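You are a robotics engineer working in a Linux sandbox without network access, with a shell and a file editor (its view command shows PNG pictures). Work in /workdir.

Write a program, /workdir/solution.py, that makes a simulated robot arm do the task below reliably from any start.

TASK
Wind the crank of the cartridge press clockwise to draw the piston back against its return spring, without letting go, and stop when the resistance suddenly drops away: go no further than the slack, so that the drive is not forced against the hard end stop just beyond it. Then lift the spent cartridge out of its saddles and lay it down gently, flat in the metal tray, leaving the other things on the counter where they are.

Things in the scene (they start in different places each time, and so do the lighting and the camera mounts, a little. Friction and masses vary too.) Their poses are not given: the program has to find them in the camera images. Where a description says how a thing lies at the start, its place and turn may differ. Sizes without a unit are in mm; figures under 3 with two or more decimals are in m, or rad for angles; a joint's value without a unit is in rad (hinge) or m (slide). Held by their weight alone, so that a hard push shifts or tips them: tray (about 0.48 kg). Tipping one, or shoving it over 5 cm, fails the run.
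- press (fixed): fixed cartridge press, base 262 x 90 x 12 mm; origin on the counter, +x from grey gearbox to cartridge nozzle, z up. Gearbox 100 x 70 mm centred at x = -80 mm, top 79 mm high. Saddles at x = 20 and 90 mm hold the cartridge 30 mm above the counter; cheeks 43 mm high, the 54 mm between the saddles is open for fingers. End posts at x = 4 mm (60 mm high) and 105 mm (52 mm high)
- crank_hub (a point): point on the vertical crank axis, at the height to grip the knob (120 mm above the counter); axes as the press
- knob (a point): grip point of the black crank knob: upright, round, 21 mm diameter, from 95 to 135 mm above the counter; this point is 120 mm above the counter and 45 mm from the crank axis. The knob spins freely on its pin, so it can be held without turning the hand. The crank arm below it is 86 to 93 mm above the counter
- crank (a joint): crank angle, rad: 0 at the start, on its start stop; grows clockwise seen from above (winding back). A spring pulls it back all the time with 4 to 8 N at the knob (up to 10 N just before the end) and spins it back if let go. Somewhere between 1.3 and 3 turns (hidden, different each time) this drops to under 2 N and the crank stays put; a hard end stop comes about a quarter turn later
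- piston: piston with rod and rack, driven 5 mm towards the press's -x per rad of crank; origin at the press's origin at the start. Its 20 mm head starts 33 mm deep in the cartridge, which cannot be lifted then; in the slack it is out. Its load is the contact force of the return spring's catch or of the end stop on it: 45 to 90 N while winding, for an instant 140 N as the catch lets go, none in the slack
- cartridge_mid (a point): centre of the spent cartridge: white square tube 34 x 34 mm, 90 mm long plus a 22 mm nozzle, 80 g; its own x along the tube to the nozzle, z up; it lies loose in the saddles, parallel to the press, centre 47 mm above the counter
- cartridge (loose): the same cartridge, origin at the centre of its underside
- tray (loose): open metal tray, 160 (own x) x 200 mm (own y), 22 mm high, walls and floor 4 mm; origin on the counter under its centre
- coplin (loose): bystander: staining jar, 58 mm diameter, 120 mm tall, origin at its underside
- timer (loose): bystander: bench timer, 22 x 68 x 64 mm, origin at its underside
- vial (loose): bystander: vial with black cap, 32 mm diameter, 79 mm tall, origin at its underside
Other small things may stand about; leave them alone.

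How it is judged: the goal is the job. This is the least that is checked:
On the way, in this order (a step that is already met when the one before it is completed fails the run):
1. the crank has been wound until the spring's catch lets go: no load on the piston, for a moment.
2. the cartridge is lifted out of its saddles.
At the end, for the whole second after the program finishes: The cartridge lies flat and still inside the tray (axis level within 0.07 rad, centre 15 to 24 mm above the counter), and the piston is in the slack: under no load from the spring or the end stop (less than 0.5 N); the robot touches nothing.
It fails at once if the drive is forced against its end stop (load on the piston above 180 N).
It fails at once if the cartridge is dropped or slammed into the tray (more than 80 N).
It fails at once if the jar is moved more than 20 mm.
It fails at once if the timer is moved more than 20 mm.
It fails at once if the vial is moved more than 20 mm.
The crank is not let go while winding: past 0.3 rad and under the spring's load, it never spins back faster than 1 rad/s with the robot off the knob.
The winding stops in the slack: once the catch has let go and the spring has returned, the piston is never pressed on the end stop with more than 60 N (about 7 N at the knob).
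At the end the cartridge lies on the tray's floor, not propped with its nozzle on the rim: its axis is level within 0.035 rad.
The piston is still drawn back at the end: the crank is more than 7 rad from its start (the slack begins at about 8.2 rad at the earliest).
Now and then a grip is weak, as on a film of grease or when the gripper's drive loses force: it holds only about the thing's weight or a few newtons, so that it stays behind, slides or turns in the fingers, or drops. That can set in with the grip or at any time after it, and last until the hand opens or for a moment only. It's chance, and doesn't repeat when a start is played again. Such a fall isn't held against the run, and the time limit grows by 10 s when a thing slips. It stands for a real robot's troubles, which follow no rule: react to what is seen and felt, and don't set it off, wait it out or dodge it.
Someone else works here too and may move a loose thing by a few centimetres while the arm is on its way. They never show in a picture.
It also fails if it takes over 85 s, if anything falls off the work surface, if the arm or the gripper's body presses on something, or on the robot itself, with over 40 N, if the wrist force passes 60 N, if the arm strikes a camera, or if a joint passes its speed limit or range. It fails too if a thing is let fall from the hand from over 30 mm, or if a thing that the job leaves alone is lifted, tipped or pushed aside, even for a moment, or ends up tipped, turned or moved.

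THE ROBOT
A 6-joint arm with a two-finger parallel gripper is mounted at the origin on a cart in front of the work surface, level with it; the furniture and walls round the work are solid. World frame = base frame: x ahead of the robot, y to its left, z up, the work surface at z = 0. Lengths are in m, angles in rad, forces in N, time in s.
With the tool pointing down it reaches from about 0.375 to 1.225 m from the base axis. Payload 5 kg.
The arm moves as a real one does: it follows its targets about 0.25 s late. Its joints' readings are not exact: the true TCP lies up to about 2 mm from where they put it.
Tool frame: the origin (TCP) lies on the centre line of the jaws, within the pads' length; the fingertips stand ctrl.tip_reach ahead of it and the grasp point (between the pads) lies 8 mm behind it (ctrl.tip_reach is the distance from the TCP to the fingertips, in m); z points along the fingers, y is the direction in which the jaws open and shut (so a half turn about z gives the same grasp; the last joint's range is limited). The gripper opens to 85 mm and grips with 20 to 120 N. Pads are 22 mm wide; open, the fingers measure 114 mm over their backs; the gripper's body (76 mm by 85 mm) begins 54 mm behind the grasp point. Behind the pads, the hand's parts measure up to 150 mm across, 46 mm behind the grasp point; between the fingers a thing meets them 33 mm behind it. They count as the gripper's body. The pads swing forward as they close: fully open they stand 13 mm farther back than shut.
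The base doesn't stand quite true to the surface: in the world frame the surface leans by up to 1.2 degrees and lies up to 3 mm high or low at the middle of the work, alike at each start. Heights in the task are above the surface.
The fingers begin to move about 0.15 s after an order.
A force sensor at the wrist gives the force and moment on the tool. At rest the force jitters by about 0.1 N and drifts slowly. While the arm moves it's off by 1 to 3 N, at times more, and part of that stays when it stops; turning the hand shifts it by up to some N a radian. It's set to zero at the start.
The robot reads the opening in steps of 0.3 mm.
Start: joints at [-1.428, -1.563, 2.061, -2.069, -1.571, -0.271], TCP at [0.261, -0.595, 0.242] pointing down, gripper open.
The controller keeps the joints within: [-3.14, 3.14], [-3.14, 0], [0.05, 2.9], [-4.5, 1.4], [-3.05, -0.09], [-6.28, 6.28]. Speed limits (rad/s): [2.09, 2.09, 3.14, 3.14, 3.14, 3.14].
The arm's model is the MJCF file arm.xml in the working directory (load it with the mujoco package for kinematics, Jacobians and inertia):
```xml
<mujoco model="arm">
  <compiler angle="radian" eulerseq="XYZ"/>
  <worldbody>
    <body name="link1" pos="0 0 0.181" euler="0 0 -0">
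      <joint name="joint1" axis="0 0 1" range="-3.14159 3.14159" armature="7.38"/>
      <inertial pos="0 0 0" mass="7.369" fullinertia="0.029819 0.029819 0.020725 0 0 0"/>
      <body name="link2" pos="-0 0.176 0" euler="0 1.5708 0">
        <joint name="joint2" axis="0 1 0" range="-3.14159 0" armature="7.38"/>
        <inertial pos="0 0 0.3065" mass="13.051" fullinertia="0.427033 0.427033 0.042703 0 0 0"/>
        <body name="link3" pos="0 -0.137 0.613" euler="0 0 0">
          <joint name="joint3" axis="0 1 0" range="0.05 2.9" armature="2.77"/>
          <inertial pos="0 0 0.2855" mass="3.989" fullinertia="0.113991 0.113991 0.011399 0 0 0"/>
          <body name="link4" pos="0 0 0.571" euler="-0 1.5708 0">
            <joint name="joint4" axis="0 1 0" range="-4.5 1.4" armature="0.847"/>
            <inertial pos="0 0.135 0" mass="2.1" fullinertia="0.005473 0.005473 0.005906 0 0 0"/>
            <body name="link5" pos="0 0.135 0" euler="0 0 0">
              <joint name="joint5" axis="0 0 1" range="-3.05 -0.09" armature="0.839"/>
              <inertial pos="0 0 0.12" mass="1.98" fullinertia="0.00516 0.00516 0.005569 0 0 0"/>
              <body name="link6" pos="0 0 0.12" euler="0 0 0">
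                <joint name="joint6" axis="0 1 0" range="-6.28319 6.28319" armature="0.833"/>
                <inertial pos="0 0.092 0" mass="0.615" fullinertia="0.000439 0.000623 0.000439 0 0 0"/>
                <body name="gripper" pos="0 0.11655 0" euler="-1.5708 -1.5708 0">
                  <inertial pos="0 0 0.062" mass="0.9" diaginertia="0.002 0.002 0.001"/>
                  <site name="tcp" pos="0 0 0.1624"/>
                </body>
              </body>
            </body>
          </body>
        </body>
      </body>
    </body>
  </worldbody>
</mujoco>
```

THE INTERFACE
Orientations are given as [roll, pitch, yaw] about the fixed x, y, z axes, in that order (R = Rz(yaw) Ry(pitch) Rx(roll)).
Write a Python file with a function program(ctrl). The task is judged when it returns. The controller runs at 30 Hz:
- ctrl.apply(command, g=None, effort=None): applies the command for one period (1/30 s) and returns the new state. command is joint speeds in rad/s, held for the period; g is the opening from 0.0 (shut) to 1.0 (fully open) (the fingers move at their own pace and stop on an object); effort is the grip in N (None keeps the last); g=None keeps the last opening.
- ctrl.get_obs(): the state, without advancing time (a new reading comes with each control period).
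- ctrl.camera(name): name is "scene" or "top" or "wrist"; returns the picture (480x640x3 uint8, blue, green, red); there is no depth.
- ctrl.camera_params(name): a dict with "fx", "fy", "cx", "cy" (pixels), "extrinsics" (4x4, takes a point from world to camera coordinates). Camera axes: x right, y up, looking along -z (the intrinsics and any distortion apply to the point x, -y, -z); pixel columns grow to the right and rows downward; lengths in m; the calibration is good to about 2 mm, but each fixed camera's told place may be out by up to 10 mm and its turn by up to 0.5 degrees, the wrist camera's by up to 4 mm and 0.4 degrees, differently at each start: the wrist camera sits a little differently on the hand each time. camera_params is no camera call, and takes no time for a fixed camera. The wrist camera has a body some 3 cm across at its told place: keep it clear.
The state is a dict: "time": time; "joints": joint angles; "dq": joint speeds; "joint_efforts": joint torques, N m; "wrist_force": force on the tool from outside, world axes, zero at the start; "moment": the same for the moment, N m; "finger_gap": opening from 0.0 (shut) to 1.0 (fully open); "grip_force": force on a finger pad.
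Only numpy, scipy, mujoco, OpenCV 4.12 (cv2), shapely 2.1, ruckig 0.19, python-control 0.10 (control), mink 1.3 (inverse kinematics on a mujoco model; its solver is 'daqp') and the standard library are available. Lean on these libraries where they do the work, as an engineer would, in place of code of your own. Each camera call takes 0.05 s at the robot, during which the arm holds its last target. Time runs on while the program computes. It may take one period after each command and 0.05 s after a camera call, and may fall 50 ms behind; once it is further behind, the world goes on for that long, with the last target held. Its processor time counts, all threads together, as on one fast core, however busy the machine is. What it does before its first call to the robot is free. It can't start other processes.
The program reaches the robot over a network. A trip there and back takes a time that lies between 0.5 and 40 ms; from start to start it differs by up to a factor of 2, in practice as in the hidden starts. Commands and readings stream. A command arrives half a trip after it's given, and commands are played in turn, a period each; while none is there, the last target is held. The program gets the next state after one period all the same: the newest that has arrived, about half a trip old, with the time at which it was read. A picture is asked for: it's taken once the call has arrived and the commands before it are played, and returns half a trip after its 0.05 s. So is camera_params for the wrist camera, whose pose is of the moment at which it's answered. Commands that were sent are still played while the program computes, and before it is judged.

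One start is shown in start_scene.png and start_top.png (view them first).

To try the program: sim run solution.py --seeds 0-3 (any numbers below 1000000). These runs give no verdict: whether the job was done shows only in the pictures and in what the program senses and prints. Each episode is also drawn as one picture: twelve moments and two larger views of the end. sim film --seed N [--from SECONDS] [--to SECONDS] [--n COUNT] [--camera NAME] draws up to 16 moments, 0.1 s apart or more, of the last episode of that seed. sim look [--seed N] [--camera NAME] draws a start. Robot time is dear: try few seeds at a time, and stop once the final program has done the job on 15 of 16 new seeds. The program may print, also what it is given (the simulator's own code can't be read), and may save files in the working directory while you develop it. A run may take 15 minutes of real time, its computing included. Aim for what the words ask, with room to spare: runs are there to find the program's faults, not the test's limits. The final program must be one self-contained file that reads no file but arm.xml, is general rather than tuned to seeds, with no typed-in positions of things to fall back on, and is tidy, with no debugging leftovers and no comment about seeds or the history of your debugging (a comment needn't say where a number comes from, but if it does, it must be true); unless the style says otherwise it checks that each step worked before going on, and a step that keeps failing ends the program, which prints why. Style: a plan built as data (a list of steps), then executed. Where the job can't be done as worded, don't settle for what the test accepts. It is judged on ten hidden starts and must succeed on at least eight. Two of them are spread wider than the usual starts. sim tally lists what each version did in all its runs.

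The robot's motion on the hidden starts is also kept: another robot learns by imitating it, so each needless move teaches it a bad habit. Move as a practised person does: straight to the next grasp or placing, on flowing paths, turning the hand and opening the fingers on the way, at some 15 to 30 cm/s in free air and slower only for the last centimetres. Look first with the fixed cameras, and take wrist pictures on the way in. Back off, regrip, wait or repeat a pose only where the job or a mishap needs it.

```bash
cd /workdir; ls -la; cat arm.xml | head -5; sim --help; nproc
```

View /workdir/start_scene.png

View /workdir/start_top.png

```text
total 920
drwxr-xr-x  3 agent agent   4096 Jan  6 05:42 .
drwxr-xr-x 23 root  root    4096 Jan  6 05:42 ..
-rw-r--r--  1 agent agent   1916 Jan  1  1970 arm.xml
drwxr-xr-x  2 agent agent   4096 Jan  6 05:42 pics
-rw-r--r--  1 agent agent 487513 Jan  1  1970 start_scene.png
-rw-r--r--  1 agent agent 433817 Jan  1  1970 start_top.png
<mujoco model="arm">
  <compiler angle="radian" eulerseq="XYZ"/>
  <worldbody>
    <body name="link1" pos="0 0 0.181" euler="0 0 -0">
      <joint name="joint1" axis="0 0 1" range="-3.14159 3.14159" armature="7.38"/>
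usage: sim [-h] {run,look,film,tally} ...

positional arguments:
  {run,look,film,tally}

options:
  -h, --help            show this help message and exit
4
```

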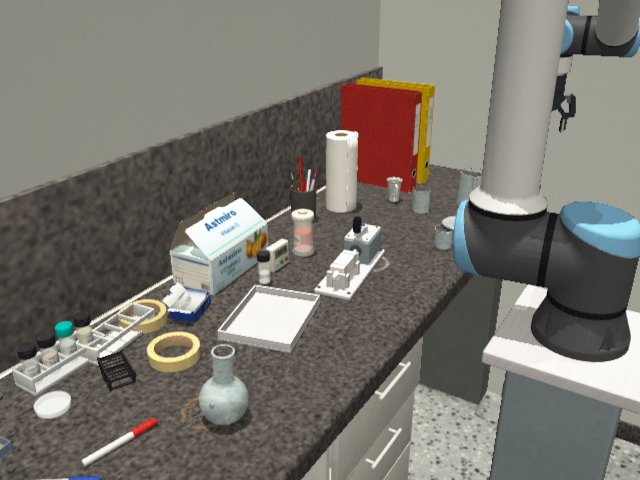

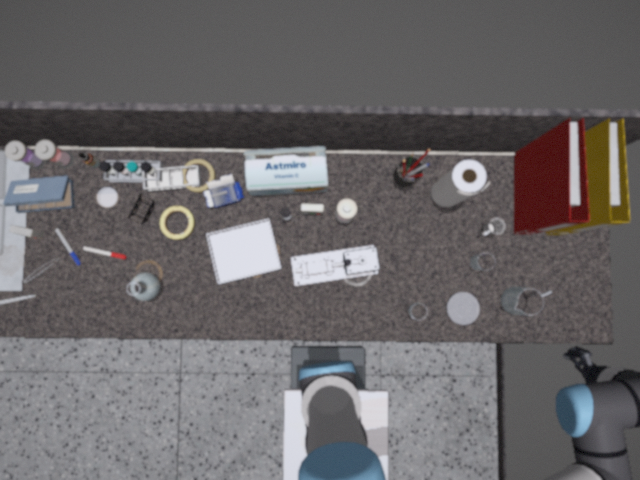

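```bash
cd /workdir; for c in run look film tally; do sim $c --help; done; ls pics; for s in 1 2 3; do sim look --seed $s; done; sim look --seed 0 --camera wrist; ls pics; python -c "import PIL, matplotlib" 
```

```text
usage: sim run [-h] [--seeds SEEDS] [--film] program

positional arguments:
  program

options:
  -h, --help     show this help message and exit
  --seeds SEEDS
  --film
usage: sim look [-h] [--seed SEED] [--camera CAMERA]

options:
  -h, --help       show this help message and exit
  --seed SEED
  --camera CAMERA
usage: sim film [-h] [--seed SEED] [--from START] [--to STOP] [--n N]
                [--camera CAMERA]

options:
  -h, --help       show this help message and exit
  --seed SEED
  --from START
  --to STOP
  --n N
  --camera CAMERA
usage: sim tally [-h] [program]

positional arguments:
  program

options:
  -h, --help  show this help message and exit
picture: /workdir/pics/look_1.png
picture: /workdir/pics/look_2.png
picture: /workdir/pics/look_3.png
picture: /workdir/pics/look_4.png
look_1.png
look_2.png
look_3.png
look_4.png
```

View /workdir/pics/look_1.png

View /workdir/pics/look_2.png

View /workdir/pics/look_4.png

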